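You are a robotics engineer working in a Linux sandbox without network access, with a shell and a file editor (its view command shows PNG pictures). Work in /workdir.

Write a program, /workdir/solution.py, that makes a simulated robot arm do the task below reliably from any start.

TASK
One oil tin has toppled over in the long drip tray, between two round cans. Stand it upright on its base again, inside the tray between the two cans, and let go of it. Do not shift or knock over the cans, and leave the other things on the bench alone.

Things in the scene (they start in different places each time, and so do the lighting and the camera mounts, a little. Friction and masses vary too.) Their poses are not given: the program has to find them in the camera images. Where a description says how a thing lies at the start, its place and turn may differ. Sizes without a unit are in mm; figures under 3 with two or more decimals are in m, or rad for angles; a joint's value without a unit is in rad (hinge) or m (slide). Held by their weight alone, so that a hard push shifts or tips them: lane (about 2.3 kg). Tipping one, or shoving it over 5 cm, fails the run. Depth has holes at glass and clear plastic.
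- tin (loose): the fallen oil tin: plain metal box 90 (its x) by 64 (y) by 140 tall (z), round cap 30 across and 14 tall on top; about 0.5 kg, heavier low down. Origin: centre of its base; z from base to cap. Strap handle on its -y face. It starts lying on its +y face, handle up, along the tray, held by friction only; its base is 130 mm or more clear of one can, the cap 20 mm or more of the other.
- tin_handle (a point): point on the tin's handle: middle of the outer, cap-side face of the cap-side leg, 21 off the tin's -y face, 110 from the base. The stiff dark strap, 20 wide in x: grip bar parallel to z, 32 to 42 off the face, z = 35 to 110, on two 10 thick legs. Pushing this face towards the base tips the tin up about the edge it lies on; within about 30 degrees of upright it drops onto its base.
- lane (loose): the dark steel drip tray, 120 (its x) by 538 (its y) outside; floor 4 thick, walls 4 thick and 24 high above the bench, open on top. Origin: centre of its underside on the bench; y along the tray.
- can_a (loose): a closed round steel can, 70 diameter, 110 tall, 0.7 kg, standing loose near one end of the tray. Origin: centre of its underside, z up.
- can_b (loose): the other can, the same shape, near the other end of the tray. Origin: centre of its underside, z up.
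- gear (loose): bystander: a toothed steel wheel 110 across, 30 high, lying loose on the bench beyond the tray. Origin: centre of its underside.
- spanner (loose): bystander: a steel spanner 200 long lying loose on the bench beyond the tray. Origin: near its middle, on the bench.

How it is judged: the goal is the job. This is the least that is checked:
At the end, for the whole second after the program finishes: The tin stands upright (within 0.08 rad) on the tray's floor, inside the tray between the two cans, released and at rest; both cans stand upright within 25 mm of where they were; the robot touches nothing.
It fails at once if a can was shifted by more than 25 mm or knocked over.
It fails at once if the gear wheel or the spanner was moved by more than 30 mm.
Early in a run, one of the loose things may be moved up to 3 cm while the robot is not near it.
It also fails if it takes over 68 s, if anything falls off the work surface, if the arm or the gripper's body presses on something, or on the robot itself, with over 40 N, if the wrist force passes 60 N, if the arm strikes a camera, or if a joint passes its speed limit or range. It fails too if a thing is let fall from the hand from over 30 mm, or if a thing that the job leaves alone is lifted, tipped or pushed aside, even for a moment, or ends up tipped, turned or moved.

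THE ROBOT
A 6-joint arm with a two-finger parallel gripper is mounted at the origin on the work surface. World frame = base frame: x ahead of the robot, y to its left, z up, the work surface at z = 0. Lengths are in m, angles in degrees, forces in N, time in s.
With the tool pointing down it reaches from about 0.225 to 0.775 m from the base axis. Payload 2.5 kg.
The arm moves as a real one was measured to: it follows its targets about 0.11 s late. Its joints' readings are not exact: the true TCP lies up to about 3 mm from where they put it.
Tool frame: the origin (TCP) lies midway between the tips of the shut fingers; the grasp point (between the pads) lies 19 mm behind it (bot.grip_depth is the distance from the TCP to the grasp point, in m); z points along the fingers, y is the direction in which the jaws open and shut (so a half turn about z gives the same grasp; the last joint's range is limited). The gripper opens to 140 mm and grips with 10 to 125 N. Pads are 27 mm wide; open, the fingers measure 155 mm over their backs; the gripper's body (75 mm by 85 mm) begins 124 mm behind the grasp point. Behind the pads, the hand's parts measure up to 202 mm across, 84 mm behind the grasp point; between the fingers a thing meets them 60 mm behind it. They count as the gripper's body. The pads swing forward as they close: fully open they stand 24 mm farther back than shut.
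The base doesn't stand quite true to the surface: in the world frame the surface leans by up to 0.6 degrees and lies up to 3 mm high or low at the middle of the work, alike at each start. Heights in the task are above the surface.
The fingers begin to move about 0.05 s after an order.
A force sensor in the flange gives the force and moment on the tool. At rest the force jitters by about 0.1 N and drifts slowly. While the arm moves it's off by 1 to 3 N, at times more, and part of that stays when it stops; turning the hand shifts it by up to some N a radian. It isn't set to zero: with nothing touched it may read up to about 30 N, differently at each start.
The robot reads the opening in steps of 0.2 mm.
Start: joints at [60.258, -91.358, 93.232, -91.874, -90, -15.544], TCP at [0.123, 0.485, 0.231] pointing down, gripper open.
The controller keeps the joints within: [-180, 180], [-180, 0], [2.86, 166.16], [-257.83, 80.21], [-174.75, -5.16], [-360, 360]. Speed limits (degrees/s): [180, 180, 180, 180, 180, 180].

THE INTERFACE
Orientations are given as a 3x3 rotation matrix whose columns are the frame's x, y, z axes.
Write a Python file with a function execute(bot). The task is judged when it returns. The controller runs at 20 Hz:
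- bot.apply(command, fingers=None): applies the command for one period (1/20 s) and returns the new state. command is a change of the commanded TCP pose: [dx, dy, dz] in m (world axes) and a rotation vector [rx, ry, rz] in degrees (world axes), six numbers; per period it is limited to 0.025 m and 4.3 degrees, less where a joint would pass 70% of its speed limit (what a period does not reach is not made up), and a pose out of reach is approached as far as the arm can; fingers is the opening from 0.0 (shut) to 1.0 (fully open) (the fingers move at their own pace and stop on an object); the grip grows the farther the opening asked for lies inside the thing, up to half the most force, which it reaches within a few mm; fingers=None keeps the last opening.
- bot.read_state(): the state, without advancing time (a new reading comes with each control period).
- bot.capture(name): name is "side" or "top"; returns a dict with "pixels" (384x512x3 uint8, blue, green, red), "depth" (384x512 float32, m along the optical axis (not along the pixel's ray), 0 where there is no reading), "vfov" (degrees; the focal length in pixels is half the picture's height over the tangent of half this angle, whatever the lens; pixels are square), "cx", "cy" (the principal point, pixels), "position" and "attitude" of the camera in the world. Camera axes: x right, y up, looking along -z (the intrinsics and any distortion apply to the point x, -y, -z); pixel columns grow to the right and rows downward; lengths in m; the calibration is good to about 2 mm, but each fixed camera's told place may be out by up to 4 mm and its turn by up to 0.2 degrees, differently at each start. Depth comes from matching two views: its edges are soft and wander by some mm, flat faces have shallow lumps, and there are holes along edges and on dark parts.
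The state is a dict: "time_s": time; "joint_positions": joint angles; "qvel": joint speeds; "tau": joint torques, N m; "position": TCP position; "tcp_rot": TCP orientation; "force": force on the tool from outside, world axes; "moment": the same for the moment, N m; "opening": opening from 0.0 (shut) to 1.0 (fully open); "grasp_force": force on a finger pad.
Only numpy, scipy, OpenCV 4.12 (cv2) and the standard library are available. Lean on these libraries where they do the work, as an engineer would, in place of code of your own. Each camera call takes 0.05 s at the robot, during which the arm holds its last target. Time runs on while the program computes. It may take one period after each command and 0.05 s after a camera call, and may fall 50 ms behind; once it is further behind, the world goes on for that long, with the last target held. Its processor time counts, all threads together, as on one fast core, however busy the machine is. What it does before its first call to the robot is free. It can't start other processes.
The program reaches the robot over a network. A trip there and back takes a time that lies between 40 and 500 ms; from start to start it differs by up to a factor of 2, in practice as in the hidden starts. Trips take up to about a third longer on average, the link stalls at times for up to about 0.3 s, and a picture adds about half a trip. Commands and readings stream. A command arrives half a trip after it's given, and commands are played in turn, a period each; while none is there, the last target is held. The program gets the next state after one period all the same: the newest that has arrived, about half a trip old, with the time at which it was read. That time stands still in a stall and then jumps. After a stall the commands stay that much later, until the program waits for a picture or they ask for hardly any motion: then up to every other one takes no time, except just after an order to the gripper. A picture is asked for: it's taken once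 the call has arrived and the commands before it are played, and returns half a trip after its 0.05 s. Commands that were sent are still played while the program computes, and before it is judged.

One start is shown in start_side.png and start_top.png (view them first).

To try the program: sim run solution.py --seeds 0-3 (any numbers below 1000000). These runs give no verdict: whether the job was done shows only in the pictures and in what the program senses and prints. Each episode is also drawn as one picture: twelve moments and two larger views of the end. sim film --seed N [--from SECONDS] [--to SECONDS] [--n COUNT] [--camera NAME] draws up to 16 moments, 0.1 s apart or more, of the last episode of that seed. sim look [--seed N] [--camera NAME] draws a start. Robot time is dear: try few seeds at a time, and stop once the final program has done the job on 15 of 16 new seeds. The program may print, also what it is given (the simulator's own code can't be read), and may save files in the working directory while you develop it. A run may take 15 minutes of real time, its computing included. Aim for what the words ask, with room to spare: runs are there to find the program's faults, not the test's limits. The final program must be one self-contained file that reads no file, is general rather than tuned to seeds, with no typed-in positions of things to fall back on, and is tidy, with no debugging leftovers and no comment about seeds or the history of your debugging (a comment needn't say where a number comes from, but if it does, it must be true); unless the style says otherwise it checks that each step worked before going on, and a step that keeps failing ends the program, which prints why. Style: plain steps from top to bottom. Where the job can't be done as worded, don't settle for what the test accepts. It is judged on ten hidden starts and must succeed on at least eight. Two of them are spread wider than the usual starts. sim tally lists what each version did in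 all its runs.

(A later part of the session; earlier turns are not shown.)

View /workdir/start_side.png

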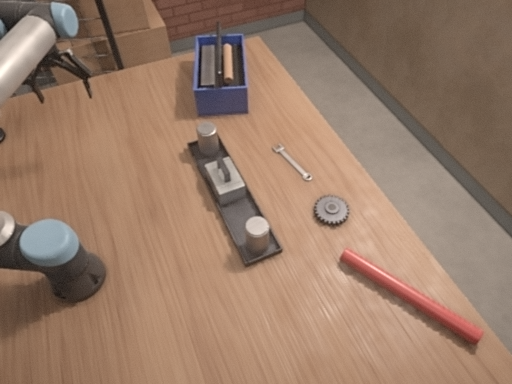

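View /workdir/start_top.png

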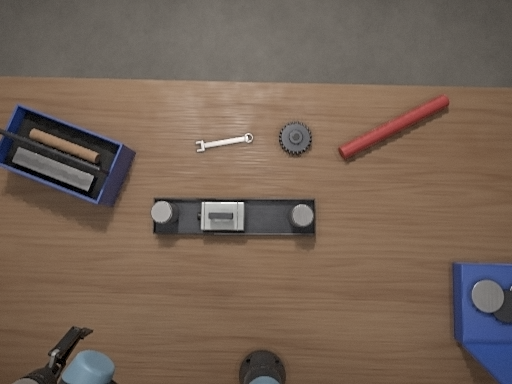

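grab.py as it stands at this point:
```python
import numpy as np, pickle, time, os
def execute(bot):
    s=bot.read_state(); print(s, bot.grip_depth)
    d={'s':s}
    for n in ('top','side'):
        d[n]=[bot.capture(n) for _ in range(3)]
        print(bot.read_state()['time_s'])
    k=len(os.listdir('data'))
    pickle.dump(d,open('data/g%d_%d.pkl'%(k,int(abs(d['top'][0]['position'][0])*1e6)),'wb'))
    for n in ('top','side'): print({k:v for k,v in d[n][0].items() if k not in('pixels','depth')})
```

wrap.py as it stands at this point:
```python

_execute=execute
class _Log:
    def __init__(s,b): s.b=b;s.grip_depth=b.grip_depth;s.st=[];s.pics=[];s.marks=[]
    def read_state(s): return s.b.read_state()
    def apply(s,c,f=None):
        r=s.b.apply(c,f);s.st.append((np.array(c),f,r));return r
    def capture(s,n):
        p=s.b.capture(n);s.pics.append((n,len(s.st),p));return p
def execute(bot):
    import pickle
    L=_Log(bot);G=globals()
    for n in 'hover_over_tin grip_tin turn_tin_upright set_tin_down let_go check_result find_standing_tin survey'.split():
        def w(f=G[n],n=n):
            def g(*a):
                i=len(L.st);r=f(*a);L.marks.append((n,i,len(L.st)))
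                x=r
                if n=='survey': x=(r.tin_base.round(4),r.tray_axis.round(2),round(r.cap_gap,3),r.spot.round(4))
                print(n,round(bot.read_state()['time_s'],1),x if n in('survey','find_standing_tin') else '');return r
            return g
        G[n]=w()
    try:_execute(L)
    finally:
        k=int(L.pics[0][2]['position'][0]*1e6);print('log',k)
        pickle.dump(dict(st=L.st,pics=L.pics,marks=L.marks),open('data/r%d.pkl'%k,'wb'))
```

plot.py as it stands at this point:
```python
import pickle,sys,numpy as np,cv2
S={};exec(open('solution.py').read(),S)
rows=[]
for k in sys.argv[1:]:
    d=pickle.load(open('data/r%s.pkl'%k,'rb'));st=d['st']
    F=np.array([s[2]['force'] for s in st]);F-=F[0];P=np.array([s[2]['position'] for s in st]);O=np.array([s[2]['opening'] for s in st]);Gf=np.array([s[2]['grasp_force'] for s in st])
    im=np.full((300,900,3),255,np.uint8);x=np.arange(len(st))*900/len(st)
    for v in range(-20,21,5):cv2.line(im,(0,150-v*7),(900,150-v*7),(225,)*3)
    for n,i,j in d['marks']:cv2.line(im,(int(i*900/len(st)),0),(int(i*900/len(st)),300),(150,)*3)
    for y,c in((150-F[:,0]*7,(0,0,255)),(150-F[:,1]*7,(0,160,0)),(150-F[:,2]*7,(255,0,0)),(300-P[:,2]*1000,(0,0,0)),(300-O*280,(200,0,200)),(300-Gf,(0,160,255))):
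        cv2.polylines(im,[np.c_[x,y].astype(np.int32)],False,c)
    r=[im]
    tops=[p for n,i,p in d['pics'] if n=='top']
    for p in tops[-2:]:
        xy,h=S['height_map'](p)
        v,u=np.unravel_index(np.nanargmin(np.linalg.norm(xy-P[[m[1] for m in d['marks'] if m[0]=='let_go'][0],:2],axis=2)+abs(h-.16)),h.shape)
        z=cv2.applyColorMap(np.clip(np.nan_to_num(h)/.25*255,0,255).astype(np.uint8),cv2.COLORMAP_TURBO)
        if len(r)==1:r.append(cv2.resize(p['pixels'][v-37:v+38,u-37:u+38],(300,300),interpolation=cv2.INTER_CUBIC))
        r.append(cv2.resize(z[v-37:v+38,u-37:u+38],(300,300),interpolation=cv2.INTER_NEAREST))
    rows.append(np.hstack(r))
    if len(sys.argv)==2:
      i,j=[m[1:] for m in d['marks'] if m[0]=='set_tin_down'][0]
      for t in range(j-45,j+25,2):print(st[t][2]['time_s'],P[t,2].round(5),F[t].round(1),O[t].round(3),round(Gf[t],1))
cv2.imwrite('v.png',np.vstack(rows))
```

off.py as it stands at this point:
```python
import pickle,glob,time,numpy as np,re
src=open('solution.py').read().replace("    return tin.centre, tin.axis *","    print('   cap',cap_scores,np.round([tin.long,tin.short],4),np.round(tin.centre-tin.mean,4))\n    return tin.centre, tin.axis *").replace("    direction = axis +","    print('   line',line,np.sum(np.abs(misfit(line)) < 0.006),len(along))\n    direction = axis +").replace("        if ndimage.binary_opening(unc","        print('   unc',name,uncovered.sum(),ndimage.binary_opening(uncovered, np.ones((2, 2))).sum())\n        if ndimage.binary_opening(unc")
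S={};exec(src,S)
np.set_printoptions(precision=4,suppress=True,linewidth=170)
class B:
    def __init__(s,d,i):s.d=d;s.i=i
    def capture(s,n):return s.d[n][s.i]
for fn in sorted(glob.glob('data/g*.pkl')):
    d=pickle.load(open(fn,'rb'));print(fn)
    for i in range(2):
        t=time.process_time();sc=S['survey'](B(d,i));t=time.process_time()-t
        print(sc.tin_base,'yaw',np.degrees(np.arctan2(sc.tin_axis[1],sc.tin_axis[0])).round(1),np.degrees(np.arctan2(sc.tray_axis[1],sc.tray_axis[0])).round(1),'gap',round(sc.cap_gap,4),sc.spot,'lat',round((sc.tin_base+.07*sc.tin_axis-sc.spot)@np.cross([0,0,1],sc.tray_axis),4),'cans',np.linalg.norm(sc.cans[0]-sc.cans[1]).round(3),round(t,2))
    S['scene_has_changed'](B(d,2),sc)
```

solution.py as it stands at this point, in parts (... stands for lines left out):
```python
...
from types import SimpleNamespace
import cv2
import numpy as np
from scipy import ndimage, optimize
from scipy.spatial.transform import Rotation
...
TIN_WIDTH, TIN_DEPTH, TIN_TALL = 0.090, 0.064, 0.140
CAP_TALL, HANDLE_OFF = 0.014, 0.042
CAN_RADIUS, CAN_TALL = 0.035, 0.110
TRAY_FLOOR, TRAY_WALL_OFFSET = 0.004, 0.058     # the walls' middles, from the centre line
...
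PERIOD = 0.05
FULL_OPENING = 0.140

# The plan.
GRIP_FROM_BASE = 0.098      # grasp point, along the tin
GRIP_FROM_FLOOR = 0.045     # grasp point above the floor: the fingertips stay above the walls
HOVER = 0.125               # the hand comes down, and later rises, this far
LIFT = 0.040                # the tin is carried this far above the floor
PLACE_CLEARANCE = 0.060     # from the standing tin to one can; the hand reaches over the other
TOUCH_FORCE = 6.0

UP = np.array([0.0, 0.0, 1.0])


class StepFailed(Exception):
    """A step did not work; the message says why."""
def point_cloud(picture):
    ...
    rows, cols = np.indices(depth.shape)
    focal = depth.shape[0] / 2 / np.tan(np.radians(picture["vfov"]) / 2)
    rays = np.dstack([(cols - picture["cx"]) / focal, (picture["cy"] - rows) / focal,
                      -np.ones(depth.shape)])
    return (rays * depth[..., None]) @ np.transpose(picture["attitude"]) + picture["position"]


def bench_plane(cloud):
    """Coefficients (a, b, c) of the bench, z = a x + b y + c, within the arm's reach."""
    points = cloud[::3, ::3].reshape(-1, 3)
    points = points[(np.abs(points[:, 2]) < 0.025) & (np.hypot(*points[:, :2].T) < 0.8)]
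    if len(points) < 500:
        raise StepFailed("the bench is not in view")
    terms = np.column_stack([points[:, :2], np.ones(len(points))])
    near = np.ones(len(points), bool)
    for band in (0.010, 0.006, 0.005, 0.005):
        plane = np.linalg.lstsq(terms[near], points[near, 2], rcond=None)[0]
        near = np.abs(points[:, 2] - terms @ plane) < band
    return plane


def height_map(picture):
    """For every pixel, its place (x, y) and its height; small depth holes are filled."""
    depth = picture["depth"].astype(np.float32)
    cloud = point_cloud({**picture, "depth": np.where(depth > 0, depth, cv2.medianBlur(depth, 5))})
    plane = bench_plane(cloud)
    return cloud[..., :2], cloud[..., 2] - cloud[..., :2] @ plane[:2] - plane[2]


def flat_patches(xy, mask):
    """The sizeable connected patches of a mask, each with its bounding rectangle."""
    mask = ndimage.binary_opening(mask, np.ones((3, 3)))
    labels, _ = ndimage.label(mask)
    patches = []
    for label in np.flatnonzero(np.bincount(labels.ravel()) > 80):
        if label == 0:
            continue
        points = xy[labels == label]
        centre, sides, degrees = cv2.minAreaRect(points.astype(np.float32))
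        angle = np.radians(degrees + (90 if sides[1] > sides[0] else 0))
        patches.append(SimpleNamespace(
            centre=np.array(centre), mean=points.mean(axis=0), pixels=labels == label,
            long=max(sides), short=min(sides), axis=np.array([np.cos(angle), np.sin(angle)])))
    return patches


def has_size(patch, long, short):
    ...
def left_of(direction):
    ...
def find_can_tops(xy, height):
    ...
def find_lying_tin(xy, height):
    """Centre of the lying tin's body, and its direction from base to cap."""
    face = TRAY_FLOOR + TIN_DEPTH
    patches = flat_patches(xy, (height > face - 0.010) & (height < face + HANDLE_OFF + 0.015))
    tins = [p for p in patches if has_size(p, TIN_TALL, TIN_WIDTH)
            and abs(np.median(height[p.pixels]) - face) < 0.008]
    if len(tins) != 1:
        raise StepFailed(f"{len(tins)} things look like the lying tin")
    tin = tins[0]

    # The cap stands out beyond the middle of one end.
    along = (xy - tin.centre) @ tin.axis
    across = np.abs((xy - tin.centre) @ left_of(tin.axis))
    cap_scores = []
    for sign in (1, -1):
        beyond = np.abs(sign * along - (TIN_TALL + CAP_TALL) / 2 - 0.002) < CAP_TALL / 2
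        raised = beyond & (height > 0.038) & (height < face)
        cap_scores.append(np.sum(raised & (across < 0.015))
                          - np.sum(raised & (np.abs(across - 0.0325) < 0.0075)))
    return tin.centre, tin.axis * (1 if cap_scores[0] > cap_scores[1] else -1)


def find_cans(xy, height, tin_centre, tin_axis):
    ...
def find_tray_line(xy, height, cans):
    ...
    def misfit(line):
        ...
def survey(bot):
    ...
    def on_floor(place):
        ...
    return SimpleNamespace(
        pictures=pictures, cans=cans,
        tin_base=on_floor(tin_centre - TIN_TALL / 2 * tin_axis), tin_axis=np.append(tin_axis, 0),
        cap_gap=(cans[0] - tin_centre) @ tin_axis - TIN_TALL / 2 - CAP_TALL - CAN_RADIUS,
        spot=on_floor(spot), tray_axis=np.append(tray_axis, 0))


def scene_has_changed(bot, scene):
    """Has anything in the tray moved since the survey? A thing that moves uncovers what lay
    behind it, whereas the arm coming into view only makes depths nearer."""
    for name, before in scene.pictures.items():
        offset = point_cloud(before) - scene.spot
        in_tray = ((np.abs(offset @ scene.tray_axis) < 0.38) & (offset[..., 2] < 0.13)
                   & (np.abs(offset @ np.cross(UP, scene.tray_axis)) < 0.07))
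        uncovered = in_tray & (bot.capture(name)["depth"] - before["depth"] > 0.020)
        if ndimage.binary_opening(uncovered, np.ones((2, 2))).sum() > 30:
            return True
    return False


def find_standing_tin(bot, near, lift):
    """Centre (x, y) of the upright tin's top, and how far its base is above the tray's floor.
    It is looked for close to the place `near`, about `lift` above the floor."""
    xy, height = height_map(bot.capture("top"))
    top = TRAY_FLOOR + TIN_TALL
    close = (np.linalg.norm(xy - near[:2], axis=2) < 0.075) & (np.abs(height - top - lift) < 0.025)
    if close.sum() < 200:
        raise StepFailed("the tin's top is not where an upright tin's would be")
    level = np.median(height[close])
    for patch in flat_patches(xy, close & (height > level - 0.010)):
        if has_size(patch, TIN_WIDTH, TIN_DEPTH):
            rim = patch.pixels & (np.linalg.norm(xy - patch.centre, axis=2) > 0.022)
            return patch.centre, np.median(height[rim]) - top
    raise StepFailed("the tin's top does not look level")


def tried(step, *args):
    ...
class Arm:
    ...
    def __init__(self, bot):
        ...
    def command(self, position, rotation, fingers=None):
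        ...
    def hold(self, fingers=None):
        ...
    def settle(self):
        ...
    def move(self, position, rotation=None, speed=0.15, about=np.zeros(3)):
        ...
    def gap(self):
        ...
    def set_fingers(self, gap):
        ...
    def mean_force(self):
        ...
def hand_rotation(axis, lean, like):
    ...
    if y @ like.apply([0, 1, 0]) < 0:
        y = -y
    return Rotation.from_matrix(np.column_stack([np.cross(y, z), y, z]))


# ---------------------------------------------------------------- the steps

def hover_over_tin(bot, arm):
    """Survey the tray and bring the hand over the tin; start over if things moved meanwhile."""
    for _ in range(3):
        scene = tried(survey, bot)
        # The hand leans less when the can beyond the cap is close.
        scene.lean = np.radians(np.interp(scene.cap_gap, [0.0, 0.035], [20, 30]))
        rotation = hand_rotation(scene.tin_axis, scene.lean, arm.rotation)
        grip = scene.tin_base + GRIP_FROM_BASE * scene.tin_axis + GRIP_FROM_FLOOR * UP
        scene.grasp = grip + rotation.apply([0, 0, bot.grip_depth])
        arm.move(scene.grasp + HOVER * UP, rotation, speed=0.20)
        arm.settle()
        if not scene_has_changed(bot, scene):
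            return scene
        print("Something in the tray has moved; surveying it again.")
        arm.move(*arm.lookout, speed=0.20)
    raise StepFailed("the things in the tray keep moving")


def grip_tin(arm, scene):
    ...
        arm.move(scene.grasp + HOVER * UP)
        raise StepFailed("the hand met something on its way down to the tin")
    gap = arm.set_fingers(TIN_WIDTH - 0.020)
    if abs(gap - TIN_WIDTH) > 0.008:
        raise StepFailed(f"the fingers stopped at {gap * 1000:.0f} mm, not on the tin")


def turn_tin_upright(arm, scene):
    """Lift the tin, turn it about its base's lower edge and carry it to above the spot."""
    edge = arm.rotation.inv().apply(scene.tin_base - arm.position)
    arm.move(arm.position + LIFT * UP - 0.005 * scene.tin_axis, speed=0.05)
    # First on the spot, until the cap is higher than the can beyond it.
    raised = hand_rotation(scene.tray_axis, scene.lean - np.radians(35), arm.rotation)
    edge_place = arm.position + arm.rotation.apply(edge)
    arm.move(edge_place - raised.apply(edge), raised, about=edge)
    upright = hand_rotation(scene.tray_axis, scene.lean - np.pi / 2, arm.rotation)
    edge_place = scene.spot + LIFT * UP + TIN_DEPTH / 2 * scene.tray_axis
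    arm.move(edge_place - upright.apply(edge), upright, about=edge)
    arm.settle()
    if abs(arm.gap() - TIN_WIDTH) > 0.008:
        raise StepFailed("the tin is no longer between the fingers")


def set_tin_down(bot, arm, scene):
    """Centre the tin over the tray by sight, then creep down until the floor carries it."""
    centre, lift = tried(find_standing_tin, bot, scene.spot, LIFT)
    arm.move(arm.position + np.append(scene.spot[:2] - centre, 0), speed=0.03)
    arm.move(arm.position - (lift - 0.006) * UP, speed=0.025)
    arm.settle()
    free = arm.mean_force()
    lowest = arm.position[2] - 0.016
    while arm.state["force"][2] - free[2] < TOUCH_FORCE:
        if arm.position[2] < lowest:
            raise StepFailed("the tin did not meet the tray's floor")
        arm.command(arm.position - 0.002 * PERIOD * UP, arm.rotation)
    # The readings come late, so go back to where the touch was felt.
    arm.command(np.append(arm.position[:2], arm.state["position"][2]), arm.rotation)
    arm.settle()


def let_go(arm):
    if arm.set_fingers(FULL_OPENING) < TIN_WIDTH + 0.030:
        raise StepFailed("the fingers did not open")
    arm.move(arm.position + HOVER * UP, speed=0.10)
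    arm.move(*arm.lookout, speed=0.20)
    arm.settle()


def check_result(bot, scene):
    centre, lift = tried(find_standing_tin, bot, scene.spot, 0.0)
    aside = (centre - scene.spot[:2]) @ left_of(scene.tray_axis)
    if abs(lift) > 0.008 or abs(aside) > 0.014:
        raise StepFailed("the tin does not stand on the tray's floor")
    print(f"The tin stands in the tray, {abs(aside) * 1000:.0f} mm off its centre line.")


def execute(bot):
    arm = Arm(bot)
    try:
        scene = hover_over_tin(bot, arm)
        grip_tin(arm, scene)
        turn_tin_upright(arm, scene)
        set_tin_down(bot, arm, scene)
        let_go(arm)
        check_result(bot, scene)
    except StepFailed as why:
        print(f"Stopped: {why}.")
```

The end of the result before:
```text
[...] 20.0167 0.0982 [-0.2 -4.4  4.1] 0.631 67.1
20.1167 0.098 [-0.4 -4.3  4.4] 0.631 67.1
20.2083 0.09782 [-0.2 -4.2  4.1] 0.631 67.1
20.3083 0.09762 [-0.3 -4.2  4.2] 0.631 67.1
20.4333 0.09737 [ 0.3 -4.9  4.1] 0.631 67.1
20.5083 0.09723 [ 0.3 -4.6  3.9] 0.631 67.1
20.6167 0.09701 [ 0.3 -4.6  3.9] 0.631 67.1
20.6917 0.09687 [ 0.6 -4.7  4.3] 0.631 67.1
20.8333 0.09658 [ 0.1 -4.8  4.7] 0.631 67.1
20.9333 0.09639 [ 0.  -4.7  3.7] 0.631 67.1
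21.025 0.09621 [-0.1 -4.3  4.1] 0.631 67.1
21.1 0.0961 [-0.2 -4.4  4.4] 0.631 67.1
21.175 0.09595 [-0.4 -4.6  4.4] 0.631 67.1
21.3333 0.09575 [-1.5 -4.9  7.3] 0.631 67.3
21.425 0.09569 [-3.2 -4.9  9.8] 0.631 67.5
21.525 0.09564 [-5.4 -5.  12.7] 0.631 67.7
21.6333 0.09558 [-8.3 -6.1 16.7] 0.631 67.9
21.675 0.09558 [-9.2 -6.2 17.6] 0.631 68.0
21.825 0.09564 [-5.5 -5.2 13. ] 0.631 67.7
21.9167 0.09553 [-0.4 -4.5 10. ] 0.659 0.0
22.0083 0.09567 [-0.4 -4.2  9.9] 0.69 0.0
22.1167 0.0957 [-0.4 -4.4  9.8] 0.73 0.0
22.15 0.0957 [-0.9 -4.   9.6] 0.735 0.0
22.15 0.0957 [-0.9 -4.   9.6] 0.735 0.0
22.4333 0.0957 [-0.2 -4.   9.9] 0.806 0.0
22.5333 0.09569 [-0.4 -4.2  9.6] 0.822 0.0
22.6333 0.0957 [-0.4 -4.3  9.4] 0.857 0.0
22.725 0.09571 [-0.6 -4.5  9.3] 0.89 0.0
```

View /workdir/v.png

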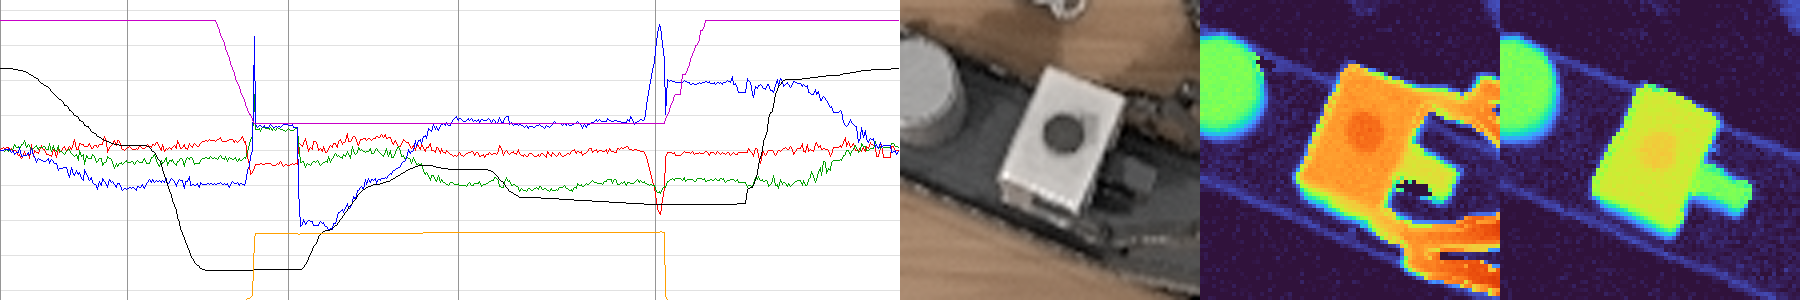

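```bash
cd /workdir; python - <<'E'
s=open('solution.py').read()
def rep(a,b):
    global s
    assert s.count(a)==1,a
    s=s.replace(a,b)
def between(a,b,new):
    global s
    i=s.index(a);j=s.index(b,i);s=s[:i]+new+s[j:]
between("def find_standing_tin","def tried",'''def find_standing_tin(bot, scene, lift):
    """Look for the upright tin about `lift` above the spot. Returns how far it is to the
    left of the tray's centre line, and how far its base is above the floor."""
    xy, height = height_map(bot.capture("top"))
    along = (xy - scene.spot[:2]) @ scene.tray_axis[:2]
    across = (xy - scene.spot[:2]) @ left_of(scene.tray_axis)
    above = height - TRAY_FLOOR - TIN_TALL
    # Only the part of the top that faces away from the fingers is used.
    near = (along > -0.012) & (along < 0.045) & (np.abs(across) < 0.075)
    near &= (above > max(lift - 0.040, -0.015)) & (above < lift + 0.040)
    if near.sum() < 150:
        raise StepFailed("the tin's top is not where an upright tin's would be")
    top = ndimage.binary_opening(near & (above > np.median(above[near]) - 0.010), np.ones((3, 3)))
    if top.sum() < 150 or abs(np.ptp(across[top]) - TIN_WIDTH) > 0.015:
        raise StepFailed("the tin's top does not have the right width")
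    aside = np.mean(np.percentile(across[top], [5, 95]))
    return aside, np.median(above[top & (np.abs(across - aside) > 0.020)])


def check_cans(bot, scene):
    tops = find_can_tops(*height_map(bot.capture("top")))
    for can in scene.cans:
        if not any(np.linalg.norm(top - can) < 0.015 for top in tops):
            raise StepFailed("a can is not where it was")


''')
between("def scene_has_changed","def find_standing_tin",'''def check_nothing_moved(bot, scene):
    """Compare the tray with the survey. A thing that moves uncovers what lay behind it,
    whereas the arm coming into view only makes depths nearer."""
    for name, before in scene.pictures.items():
        offset = point_cloud(before) - scene.spot
        in_tray = ((np.abs(offset @ scene.tray_axis) < 0.38) & (offset[..., 2] < 0.13)
                   & (np.abs(offset @ np.cross(UP, scene.tray_axis)) < 0.07))
        uncovered = in_tray & (bot.capture(name)["depth"] - before["depth"] > 0.025)
        if ndimage.binary_opening(uncovered, np.ones((2, 2))).sum() > 30:
            raise StepFailed("something in the tray has moved")


''')
between("def hover_over_tin","def turn_tin_upright",'''def plan_grasp(bot, arm, scene):
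    """Add the grasp to the scene. The hand leans less when the can beyond the cap is close."""
    scene.lean = np.radians(np.interp(scene.cap_gap, [0.0, 0.035], [20, 30]))
    scene.hand = hand_rotation(scene.tin_axis, scene.lean, arm.rotation)
    grip = scene.tin_base + GRIP_FROM_BASE * scene.tin_axis + GRIP_FROM_FLOOR * UP
    scene.grasp = grip + scene.hand.apply([0, 0, bot.grip_depth])


def reach_around_tin(bot, arm, scene):
    arm.move(scene.grasp + HOVER * UP, scene.hand, speed=0.20)
    arm.settle()
    check_nothing_moved(bot, scene)
    free = arm.mean_force()
    arm.move(scene.grasp, speed=0.07)
    arm.settle()
    if np.linalg.norm(arm.state["force"] - free) > 12:
        raise StepFailed("the hand met something on its way down to the tin")
    check_nothing_moved(bot, scene)


def close_on_tin(arm):
    gap = arm.set_fingers(TIN_WIDTH - 0.020)
    if abs(gap - TIN_WIDTH) > 0.008:
        raise StepFailed(f"the fingers stopped at {gap * 1000:.0f} mm, not on the tin")


def open_and_withdraw(arm, scene, height):
    if arm.set_fingers(FULL_OPENING) < TIN_WIDTH + 0.030:
        raise StepFailed("the fingers did not open")
    arm.move(np.append(arm.position[:2], height), speed=0.10)
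    arm.move(*arm.lookout, speed=0.20)
    arm.settle()


def take_hold_of_tin(bot, arm):
    """Survey the tray and grip the tin; start over if that goes wrong."""
    for _ in range(3):
        scene = tried(survey, bot)
        plan_grasp(bot, arm, scene)
        try:
            reach_around_tin(bot, arm, scene)
            close_on_tin(arm)
            return scene
        except StepFailed as why:
            print(f"Backing off: {why}.")
            open_and_withdraw(arm, scene.grasp[2] + HOVER)
    raise StepFailed("three tries at gripping the tin went wrong")


'''.replace("open_and_withdraw(arm, scene, height)","open_and_withdraw(arm, height)"))
rep("""    centre, lift = tried(find_standing_tin, bot, scene.spot, LIFT)
    arm.move(arm.position + np.append(scene.spot[:2] - centre, 0), speed=0.03)
    arm.move(arm.position - (lift - 0.006) * UP, speed=0.025)
""","""    aside, lift = tried(find_standing_tin, bot, scene, LIFT)
    arm.move(arm.position - aside * np.cross(UP, scene.tray_axis), speed=0.03)
    arm.move(arm.position - (lift - CREEP_FROM) * UP, speed=0.020)
""")
rep("arm.position[2] - 0.016","arm.position[2] - CREEP_FROM - 0.010")
rep("0.002 * PERIOD * UP","CREEP_SPEED * PERIOD * UP")
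rep("TOUCH_FORCE = 6.0","CREEP_FROM = 0.007          # the last stretch down to the floor is done by feel,\nCREEP_SPEED = 0.0015        # slowly, because the force readings come late\nTOUCH_FORCE = 6.0")
rep("    # The readings come late, so go back to where the touch was felt.\n","    # The target has run on meanwhile: go back to where the touch was felt.\n")
between("def let_go","def execute",'''def check_result(bot, scene):
    aside, lift = tried(find_standing_tin, bot, scene, 0.0)
    if abs(lift) > 0.008 or abs(aside) > 0.014:
        raise StepFailed("the tin does not stand on the tray's floor")
    tried(check_cans, bot, scene)
    print(f"Done: the tin stands in the tray, {abs(aside) * 1000:.0f} mm off its centre line, "
          "and both cans are in place.")


''')
rep("""        scene = hover_over_tin(bot, arm)
        grip_tin(arm, scene)
""","""        scene = take_hold_of_tin(bot, arm)
""")
rep("        let_go(arm)\n","        open_and_withdraw(arm, arm.position[2] + HOVER)\n")
rep("centre=np.array(centre), mean=points.mean(axis=0), pixels","centre=np.array(centre), pixels")
open('solution.py','w').write(s)
E
sed -i "s/'hover_over_tin grip_tin turn_tin_upright set_tin_down let_go check_result find_standing_tin survey'/'reach_around_tin close_on_tin turn_tin_upright set_tin_down open_and_withdraw find_standing_tin survey'/" wrap.py; sed -i "s/let_go/open_and_withdraw/; s/open_and_withdraw'\]\[0\]/open_and_withdraw'][-1]/; s/tops\[-2:\]/tops[-3:-1]/" plot.py
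cat solution.py wrap.py > dev.py; sim run dev.py --seeds 131,114,118,135 || sim run dev.py --seeds 131
```

```text
seed 131: ran (32.8 s)
  peaks (forces smoothed over 0.04 s; joint_speed as a share of its limit): {'wrist_N': 10.1, 'joint_speed': 0.39}
  printed:
    survey 0.9 (array([ 0.5583,  0.0816, -0.0011]), array([0.29, 0.96, 0.  ]), np.float64(0.023), array([ 0.5924,  0.1599, -0.0008]))
    reach_around_tin 8.7 
    close_on_tin 11.2 
    turn_tin_upright 16.4 
    find_standing_tin 16.8 (np.float64(0.0035947439846568986), np.float64(0.03664222320261035))
    set_tin_down 23.5 
    open_and_withdraw 30.4 
    find_standing_tin 30.8 (np.float64(-0.007445447799418893), np.float64(-0.0003352508088247108))
    Done: the tin stands in the tray, 7 mm off its centre line, and both cans are in place.
    log 450504
seed 114: ran (36.47 s)
  peaks (forces smoothed over 0.04 s; joint_speed as a share of its limit): {'wrist_N': 14.31, 'joint_speed': 0.48}
  printed:
    survey 0.8 (array([ 0.596 , -0.1505,  0.0033]), array([-0.17,  0.99,  0.  ]), np.float64(0.037), array([ 0.5778, -0.0529,  0.0038]))
    reach_around_tin 9.2 
    close_on_tin 11.6 
    turn_tin_upright 16.7 
    find_standing_tin 17.2 (np.float64(0.002623951808968756), np.float64(0.041447972295297786))
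    set_tin_down 26.7 
    open_and_withdraw 34.1 
    find_standing_tin 34.6 (np.float64(0.00010098276253773034), np.float64(-0.001808803588294522))
    Done: the tin stands in the tray, 0 mm off its centre line, and both cans are in place.
    log 484266
seed 118: ran (33.88 s)
  peaks (forces smoothed over 0.04 s; joint_speed as a share of its limit): {'wrist_N': 13.69, 'joint_speed': 0.28}
  printed:
    survey 0.7 (array([0.5652, 0.3139, 0.0056]), array([-0.24, -0.97,  0.  ]), np.float64(0.131), array([0.5141, 0.128 , 0.0049]))
    reach_around_tin 8.0 
    close_on_tin 10.5 
    turn_tin_upright 15.8 
    find_standing_tin 16.2 (np.float64(-0.00014163894083035755), np.float64(0.0387990043149222))
    set_tin_down 25.1 
    open_and_withdraw 31.6 
    find_standing_tin 32.0 (np.float64(-0.0008760540127896212), np.float64(-0.00046369672315677013))
    Done: the tin stands in the tray, 1 mm off its centre line, and both cans are in place.
    log 461993
seed 135: ran (35.12 s)
  peaks (forces smoothed over 0.04 s; joint_speed as a share of its limit): {'wrist_N': 16.96, 'joint_speed': 0.55}
  printed:
    survey 0.7 (array([ 0.5609, -0.1887,  0.0021]), array([-0.4 ,  0.92,  0.  ]), np.float64(0.061), array([ 0.5132, -0.0756,  0.0027]))
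    reach_around_tin 8.6 
    close_on_tin 11.1 
    turn_tin_upright 16.2 
    find_standing_tin 16.6 (np.float64(0.0017576663415247336), np.float64(0.039338960923768124))
    set_tin_down 25.6 
    open_and_withdraw 33.0 
    find_standing_tin 33.3 (np.float64(0.0022843990571210747), np.float64(-0.0013467681749842197))
    Done: the tin stands in the tray, 2 mm off its centre line, and both cans are in place.
    log 448094
seed 114 drawn, picture: /workdir/pics/film_11_114.png
seed 118 drawn, picture: /workdir/pics/film_11_118.png
seed 131 drawn, picture: /workdir/pics/film_11_131.png
seed 135 drawn, picture: /workdir/pics/film_11_135.png
4 run
```

View /workdir/pics/film_11_118.png

```bash
cd /workdir; python plot.py 450504 484266 461993 448094
```

View /workdir/v.png

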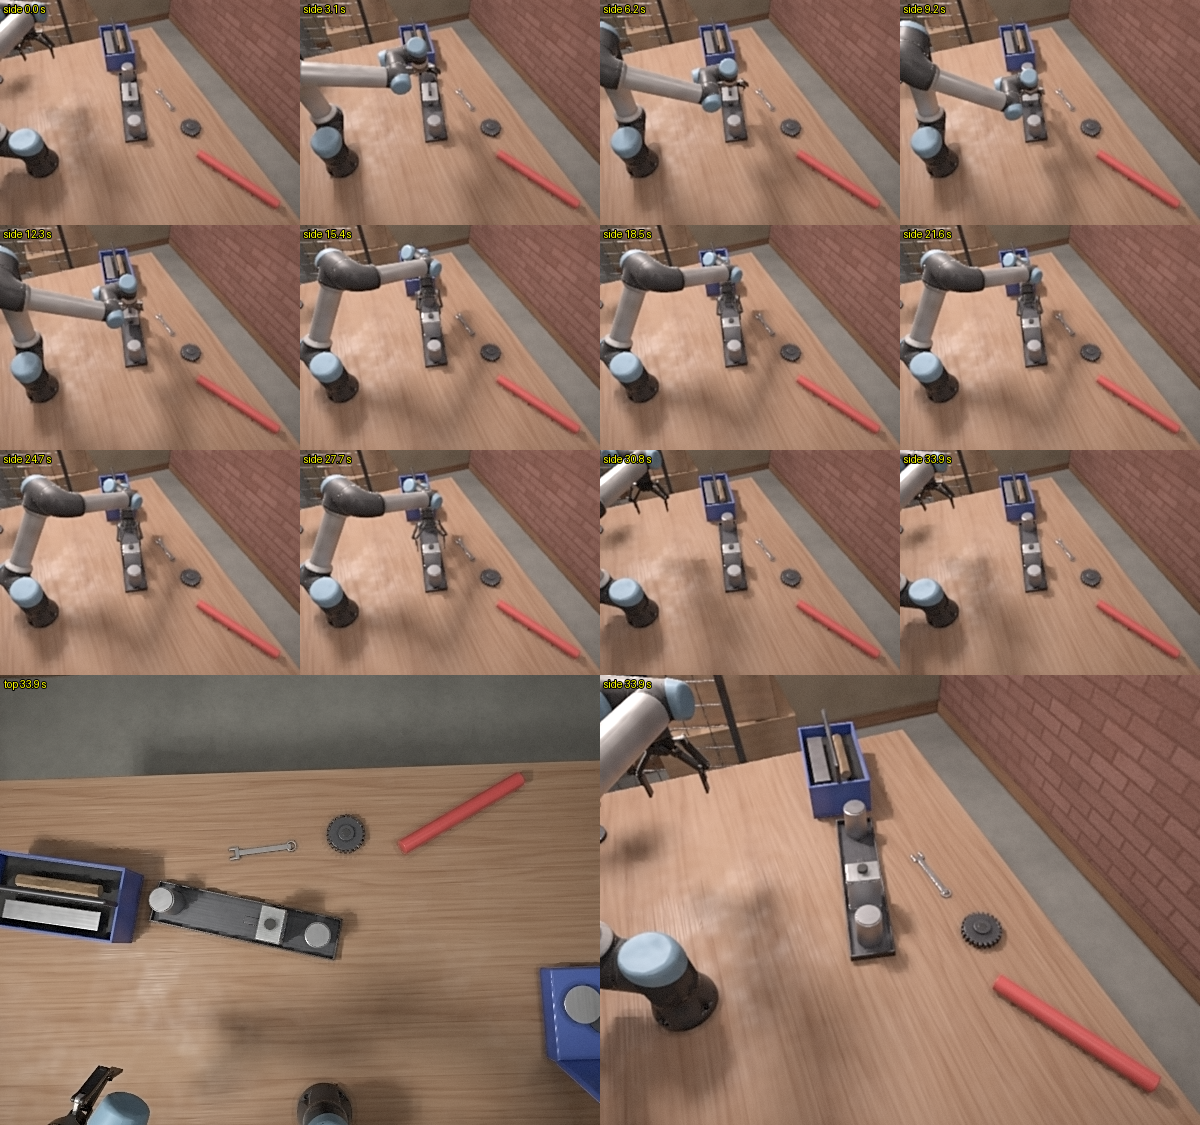

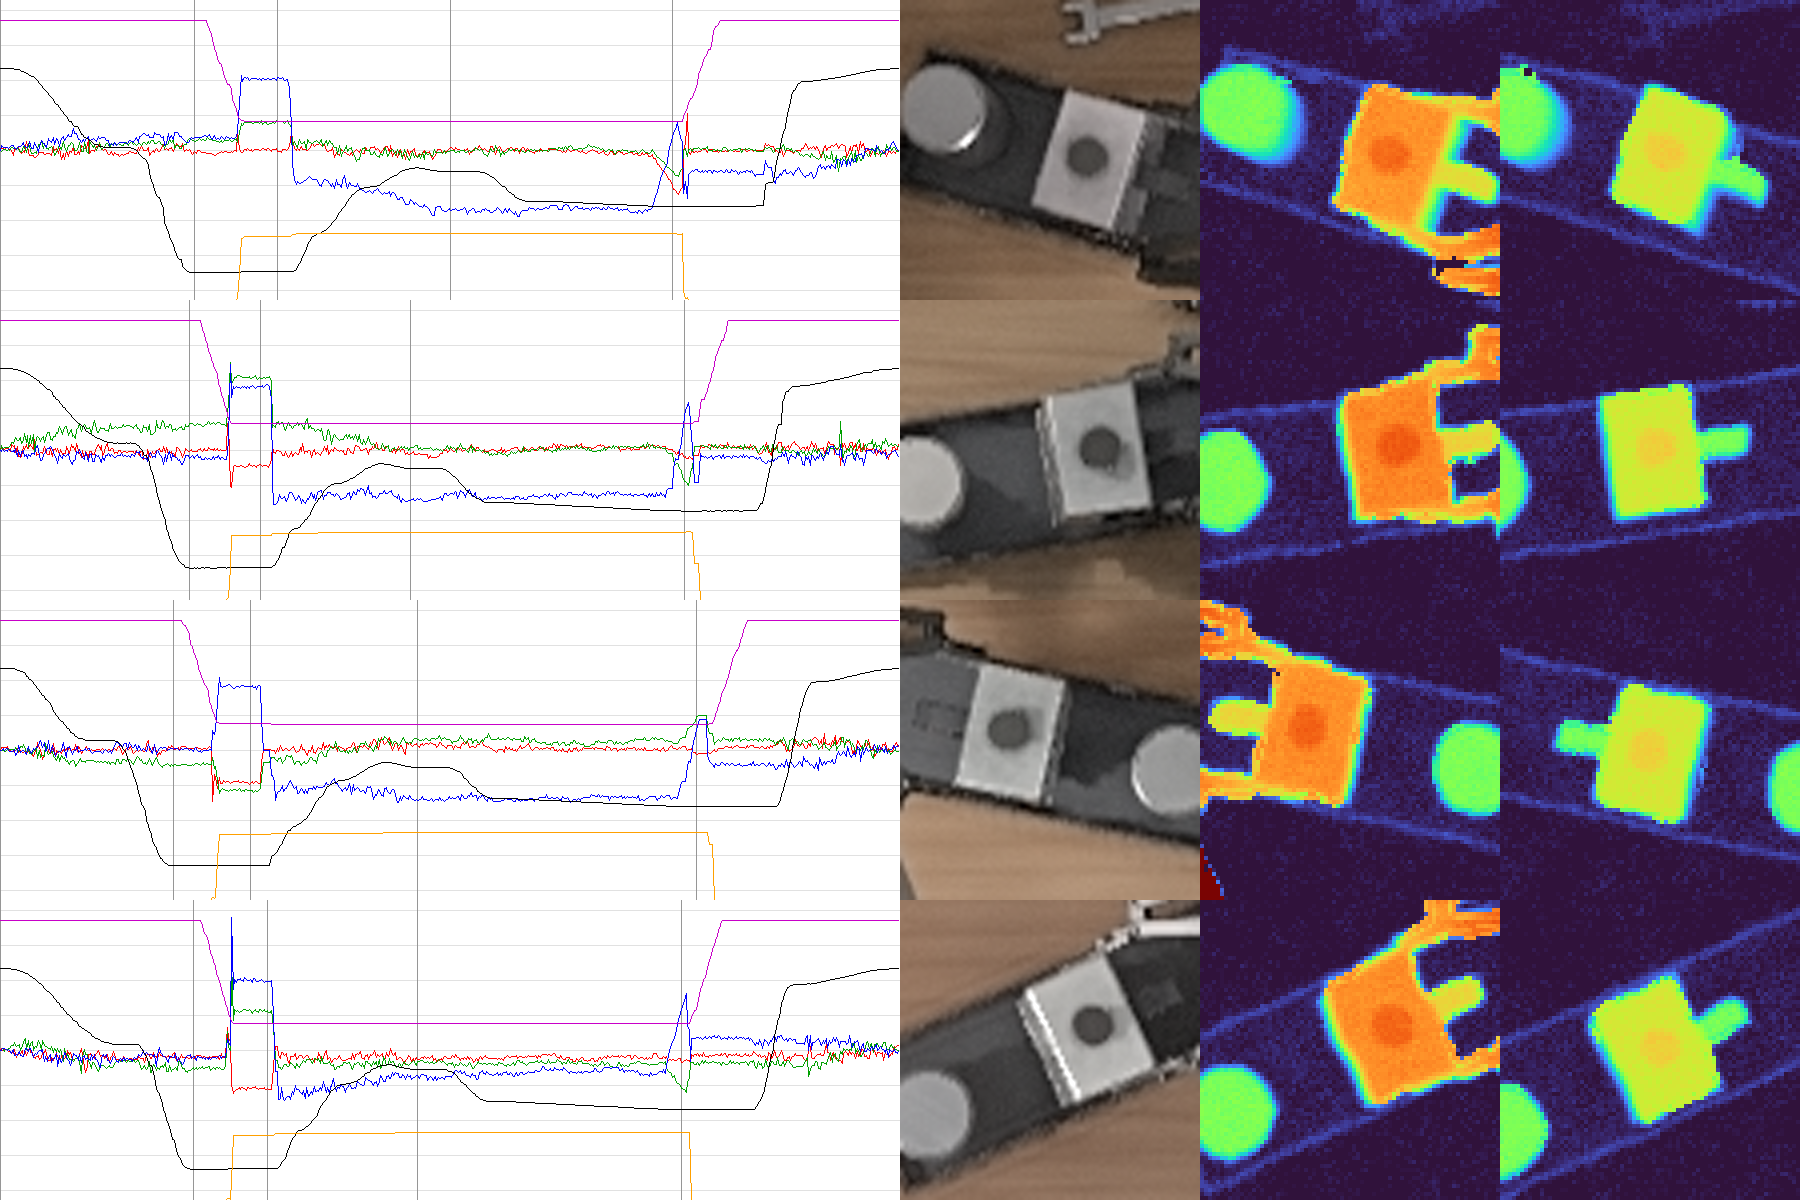

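```bash
cd /workdir; sed -i 's/range(3)\]/range(3 if n=="top" else 1)]/; /print(/d' grab.py; sed -i 's/^    d={/    s=bot.read_state()\n    d={/; s/^    for n in (.top.,.side.): print.*//' grab.py; cat grab.py; sim run grab.py --seeds 100-113 | grep -c ran; cat > rect.py <<'E'
import pickle,sys,numpy as np,cv2
S={};exec(open('solution.py').read(),S)
def proj(p,P):
    q=(P-p['position'])@p['attitude'];f=192/np.tan(np.radians(p['vfov'])/2)
    return (p['cx']+f*q[...,0]/-q[...,2]).astype(np.float32),(p['cy']-f*q[...,1]/-q[...,2]).astype(np.float32)
class B:
    def __init__(s,l):s.l=list(l)
    def capture(s,n):return s.l.pop(0)
rows=[]
for k in sys.argv[1:]:
    d=pickle.load(open('data/r%s.pkl'%k,'rb'));ps=[p for n,i,p in d['pics']];sc=S['survey'](B(ps[:2]))
    tops=[p for n,i,p in d['pics'] if n=='top'];r=[]
    a,c=np.meshgrid(np.arange(-.06,.06,.0004),np.arange(-.075,.075,.0004));t=np.cross([0,0,1],sc.tray_axis)
    for p,h,o in((tops[-3],.18,0),(tops[-2],.14,0),(tops[0],.02,-.2)):
        pl=S['bench_plane'](S['point_cloud'](p));P=sc.spot+(a+o)[...,None]*sc.tray_axis+c[...,None]*t;P[...,2]=P[...,:2]@pl[:2]+pl[2]+.004+h
        u,v=proj(p,P);hm=S['height_map'](p)[1]
        z=cv2.applyColorMap(np.clip((np.nan_to_num(hm)-h+.02)/.04*255,0,255).astype(np.uint8),cv2.COLORMAP_TURBO)
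        for im in(p['pixels'],z):
            w=cv2.remap(im,u,v,cv2.INTER_CUBIC)
            for y in((-.045,.045) if h>.1 else(-.06,.06)):cv2.line(w,(0,int((y+.075)/.0004)),(300,int((y+.075)/.0004)),(0,0,255))
            r.append(w)
    rows.append(np.hstack(r))
cv2.imwrite('v.png',np.vstack(rows))
E
python rect.py 450504 484266 461993 448094
```

View /workdir/v.png

```text
import numpy as np, pickle, time, os
def execute(bot):
    s=bot.read_state()
    d={'s':s}
    for n in ('top','side'):
        d[n]=[bot.capture(n) for _ in range(3 if n=="top" else 1)]
    k=len(os.listdir('data'))
    pickle.dump(d,open('data/g%d_%d.pkl'%(k,int(abs(d['top'][0]['position'][0])*1e6)),'wb'))
14
```

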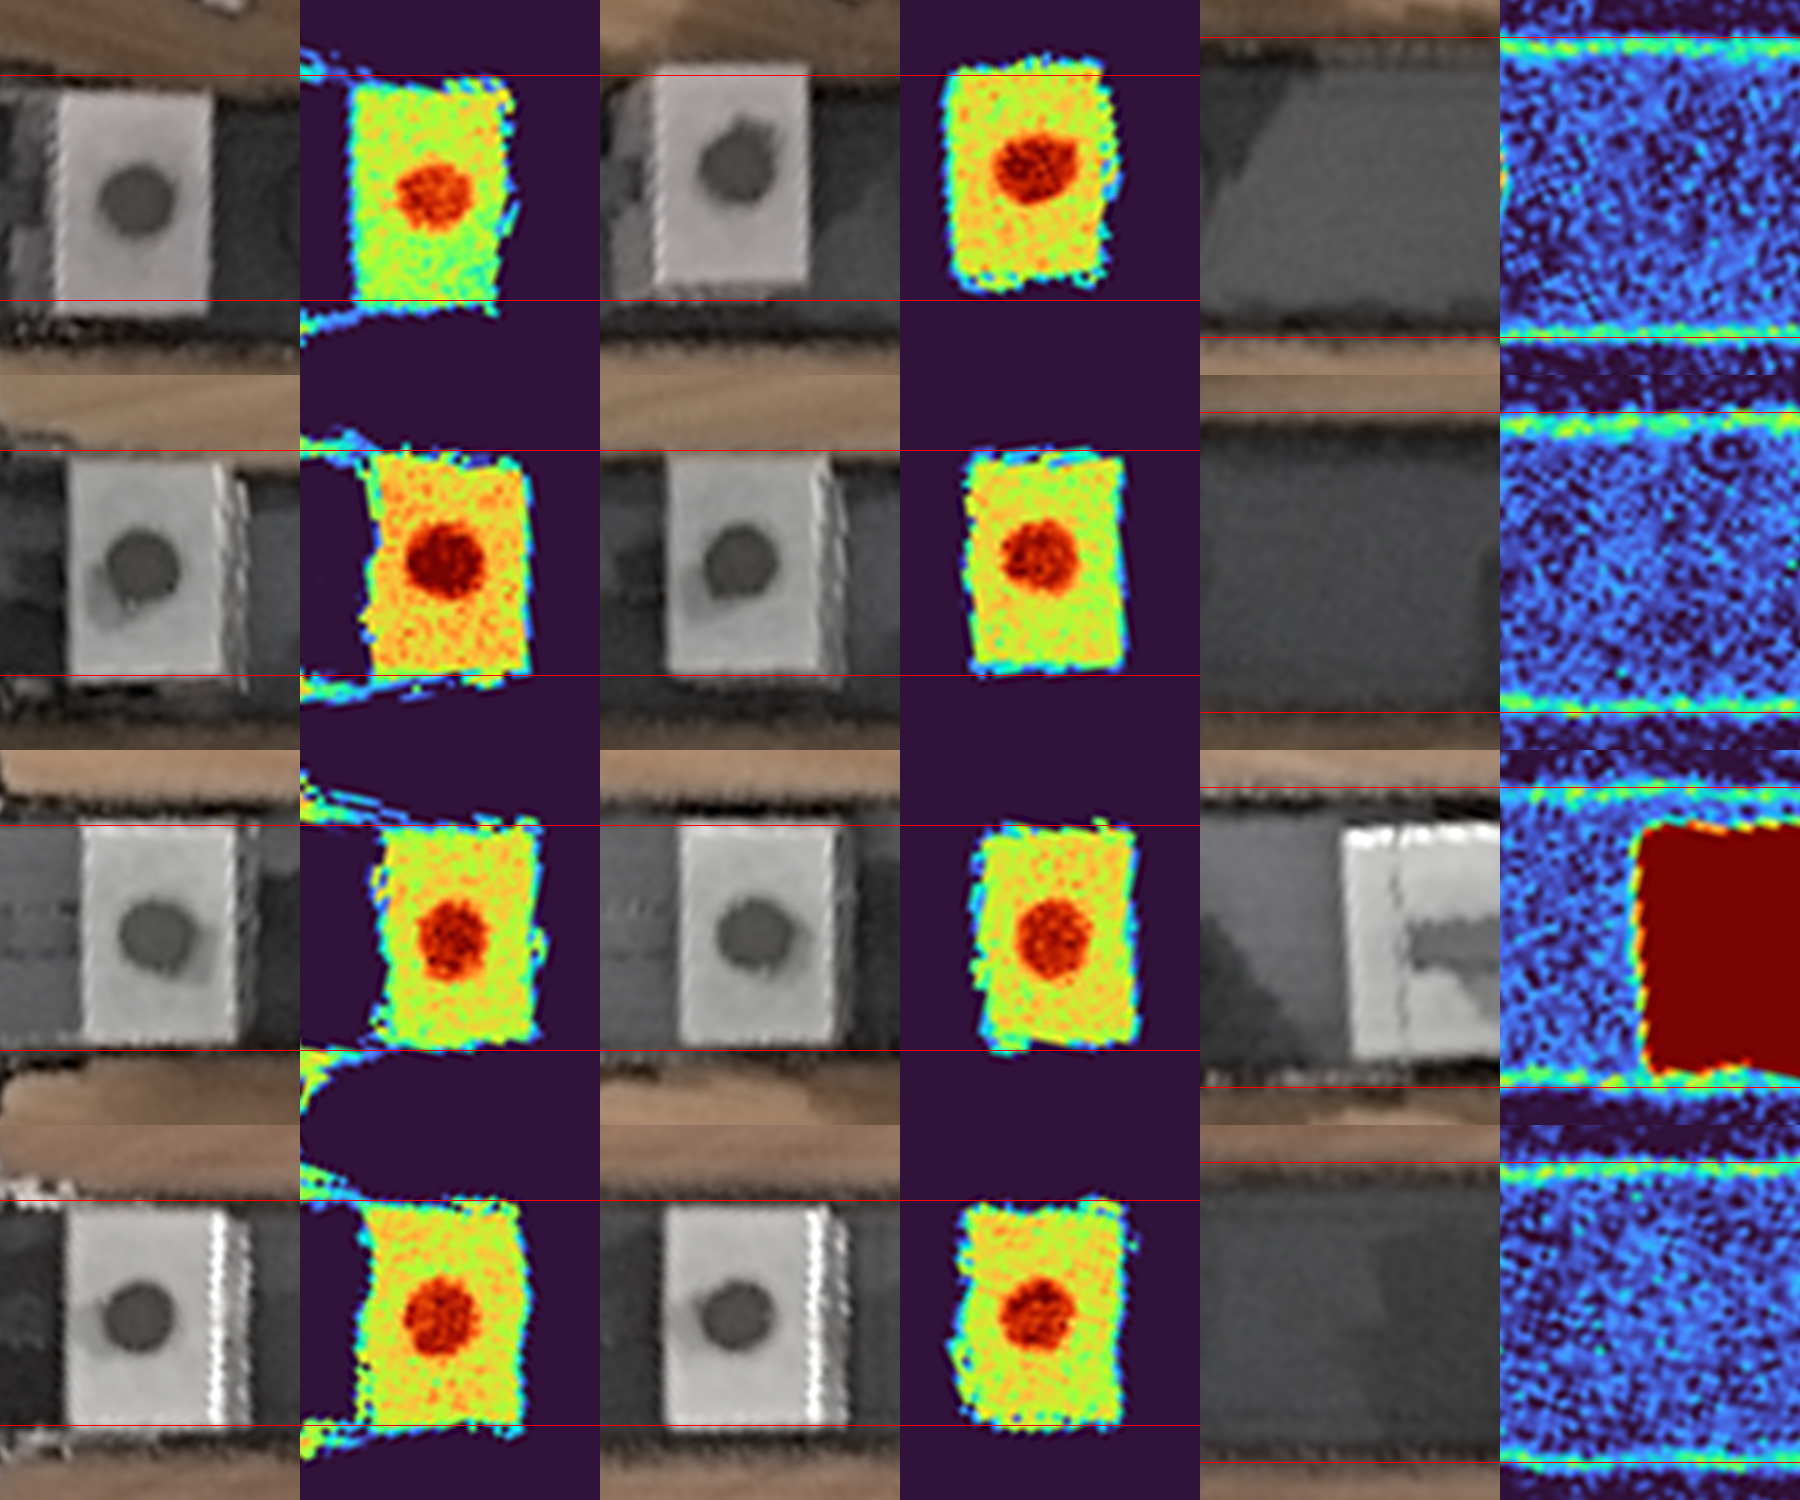

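```bash
cd /workdir; cat > tilt.py <<'E'
import pickle,sys,glob,numpy as np,cv2
from scipy import ndimage
S={};exec(open('solution.py').read(),S)
class B:
    def __init__(s,l):s.l=list(l)
    def capture(s,n):return s.l.pop(0)
for fn in sorted(glob.glob('data/r*.pkl')):
    d=pickle.load(open(fn,'rb'));ps=[p for n,i,p in d['pics']];sc=S['survey'](B(ps[:2]))
    tops=[(i,p) for n,i,p in d['pics'] if n=='top' and i>250]
    out=[]
    for i,p in tops:
        xy,h=S['height_map'](p);al=(xy-sc.spot[:2])@sc.tray_axis[:2];ac=(xy-sc.spot[:2])@S['left_of'](sc.tray_axis)
        near=(abs(al)<.05)&(abs(ac)<.06)&(h>.13)&(h<.22);lv=np.median(h[near])
        top=ndimage.binary_erosion(ndimage.binary_opening(near&(h>lv-.01),np.ones((3,3))),iterations=2)
        c=xy[top].mean(0);top&=np.linalg.norm(xy-c,axis=2)>.022
        co=np.linalg.lstsq(np.c_[al[top],ac[top],np.ones(top.sum())],h[top],rcond=None)[0]
        out.append((top.sum(),*np.degrees(co[:2]).round(1)))
    print(fn,round(d['st'][tops[0][0]-1][2]['opening']*140,1),np.array(out).tolist())
    sc.pictures
    for j in range(2,len(ps)):
        n,i,p=d['pics'][j]
        if i>250:break
        before=sc.pictures[n];o=S['point_cloud'](before)-sc.spot
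        m=(abs(o@sc.tray_axis)<.38)&(o[...,2]<.13)&(abs(o@np.cross([0,0,1],sc.tray_axis))<.07)&(p['depth']-before['depth']>.025)
        print('   unc',n,m.sum(),ndimage.binary_opening(m,np.ones((2,2))).sum(),end='')
    print()
E
python tilt.py; cat > cap.py <<'E'
import pickle,glob,numpy as np
src=open('solution.py').read().replace("    return tin.centre, tin.axis *","    CS.append(cap_scores);CS.append([round(tin.long*1e3),round(tin.short*1e3)])\n    return tin.centre, tin.axis *")
S={'CS':[]};exec(src,S)
class B:
    def __init__(s,d,i):s.d=d;s.i=i
    def capture(s,n):return s.d[n][s.i if n=='top' else 0]
for fn in sorted(glob.glob('data/g*.pkl')):
    d=pickle.load(open(fn,'rb'));S['CS'].clear();y=[]
    for i in range(3):
        sc=S['survey'](B(d,i));y.append(np.degrees(np.arctan2(sc.tin_axis[1],sc.tin_axis[0])-np.arctan2(sc.tray_axis[1],sc.tray_axis[0])))
    print(fn[5:],sc.tin_base[:2].round(2),round(np.degrees(np.arctan2(sc.tray_axis[1],sc.tray_axis[0]))),np.round(y,1),'gap',round(sc.cap_gap*1e3),round(1e3*(np.linalg.norm(sc.cans[1]-sc.tin_base[:2])-.035)),np.array(S['CS'][::2]).tolist(),S['CS'][1::2])
E
python cap.py
```

```text
data/r448094.pkl 88.1 [[302.0, -0.1, 0.1], [237.0, -0.4, -1.1], [249.0, -0.1, -0.2]]
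   unc top 1 0   unc side 0 0   unc top 0 0   unc side 1 0
data/r450504.pkl 89.3 [[263.0, -0.7, -2.7], [222.0, -1.0, 0.8], [221.0, -0.3, 0.8]]
   unc top 0 0   unc side 1 0   unc top 4 0   unc side 0 0
data/r461993.pkl 88.0 [[255.0, 0.9, -1.0], [222.0, 1.9, -0.6], [221.0, 0.9, -0.2]]
   unc top 1 0   unc side 2 0   unc top 1 0   unc side 5 0
data/r462133.pkl 88.3 [[253.0, -0.5, 0.4], [220.0, 0.2, -0.7]]
   unc top 5 0   unc side 11 0
data/r484266.pkl 88.1 [[279.0, -0.7, 0.4], [214.0, -2.5, -0.1], [214.0, -1.8, -0.2]]
   unc top 2 0   unc side 3 0   unc top 0 0   unc side 3 0
g0_455797.pkl [0.55 0.02] 70 [-2.8 -1.4 -1.7] gap 39 168 [[23, -1], [21, 0], [19, 0]] [[142, 89], [137, 89], [139, 89]]
g11_473139.pkl [0.53 0.14] -112 [-1.8 -1.4 -1.3] gap 119 92 [[4, 23], [0, 24], [6, 29]] [[139, 90], [139, 87], [141, 87]]
g12_462119.pkl [ 0.55 -0.03] 94 [-3.3 -1.5  1.2] gap 23 184 [[22, 0], [23, 0], [19, 0]] [[136, 88], [142, 89], [144, 88]]
g13_467332.pkl [ 0.46 -0.11] 107 [0.2 2.6 1.4] gap 63 146 [[27, 0], [21, 0], [20, -1]] [[139, 85], [139, 86], [137, 86]]
g14_455310.pkl [ 0.61 -0.04] 80 [ 1.3 -0.3  1.9] gap 49 164 [[22, 1], [19, 3], [22, 3]] [[142, 90], [139, 89], [139, 90]]
g15_480234.pkl [ 0.52 -0.  ] 72 [-0.   1.4  1.5] gap 40 166 [[21, 0], [20, -2], [18, 0]] [[136, 87], [140, 88], [137, 87]]
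Traceback (most recent call last):
  File "/workdir/cap.py", line 10, in <module>
    sc=S['survey'](B(d,i));y.append(np.degrees(np.arctan2(sc.tin_axis[1],sc.tin_axis[0])-np.arctan2(sc.tray_axis[1],sc.tray_axis[0])))
  File "<string>", line 168, in survey
  File "<string>", line 112, in find_lying_tin
StepFailed: 2 things look like the lying tin
```

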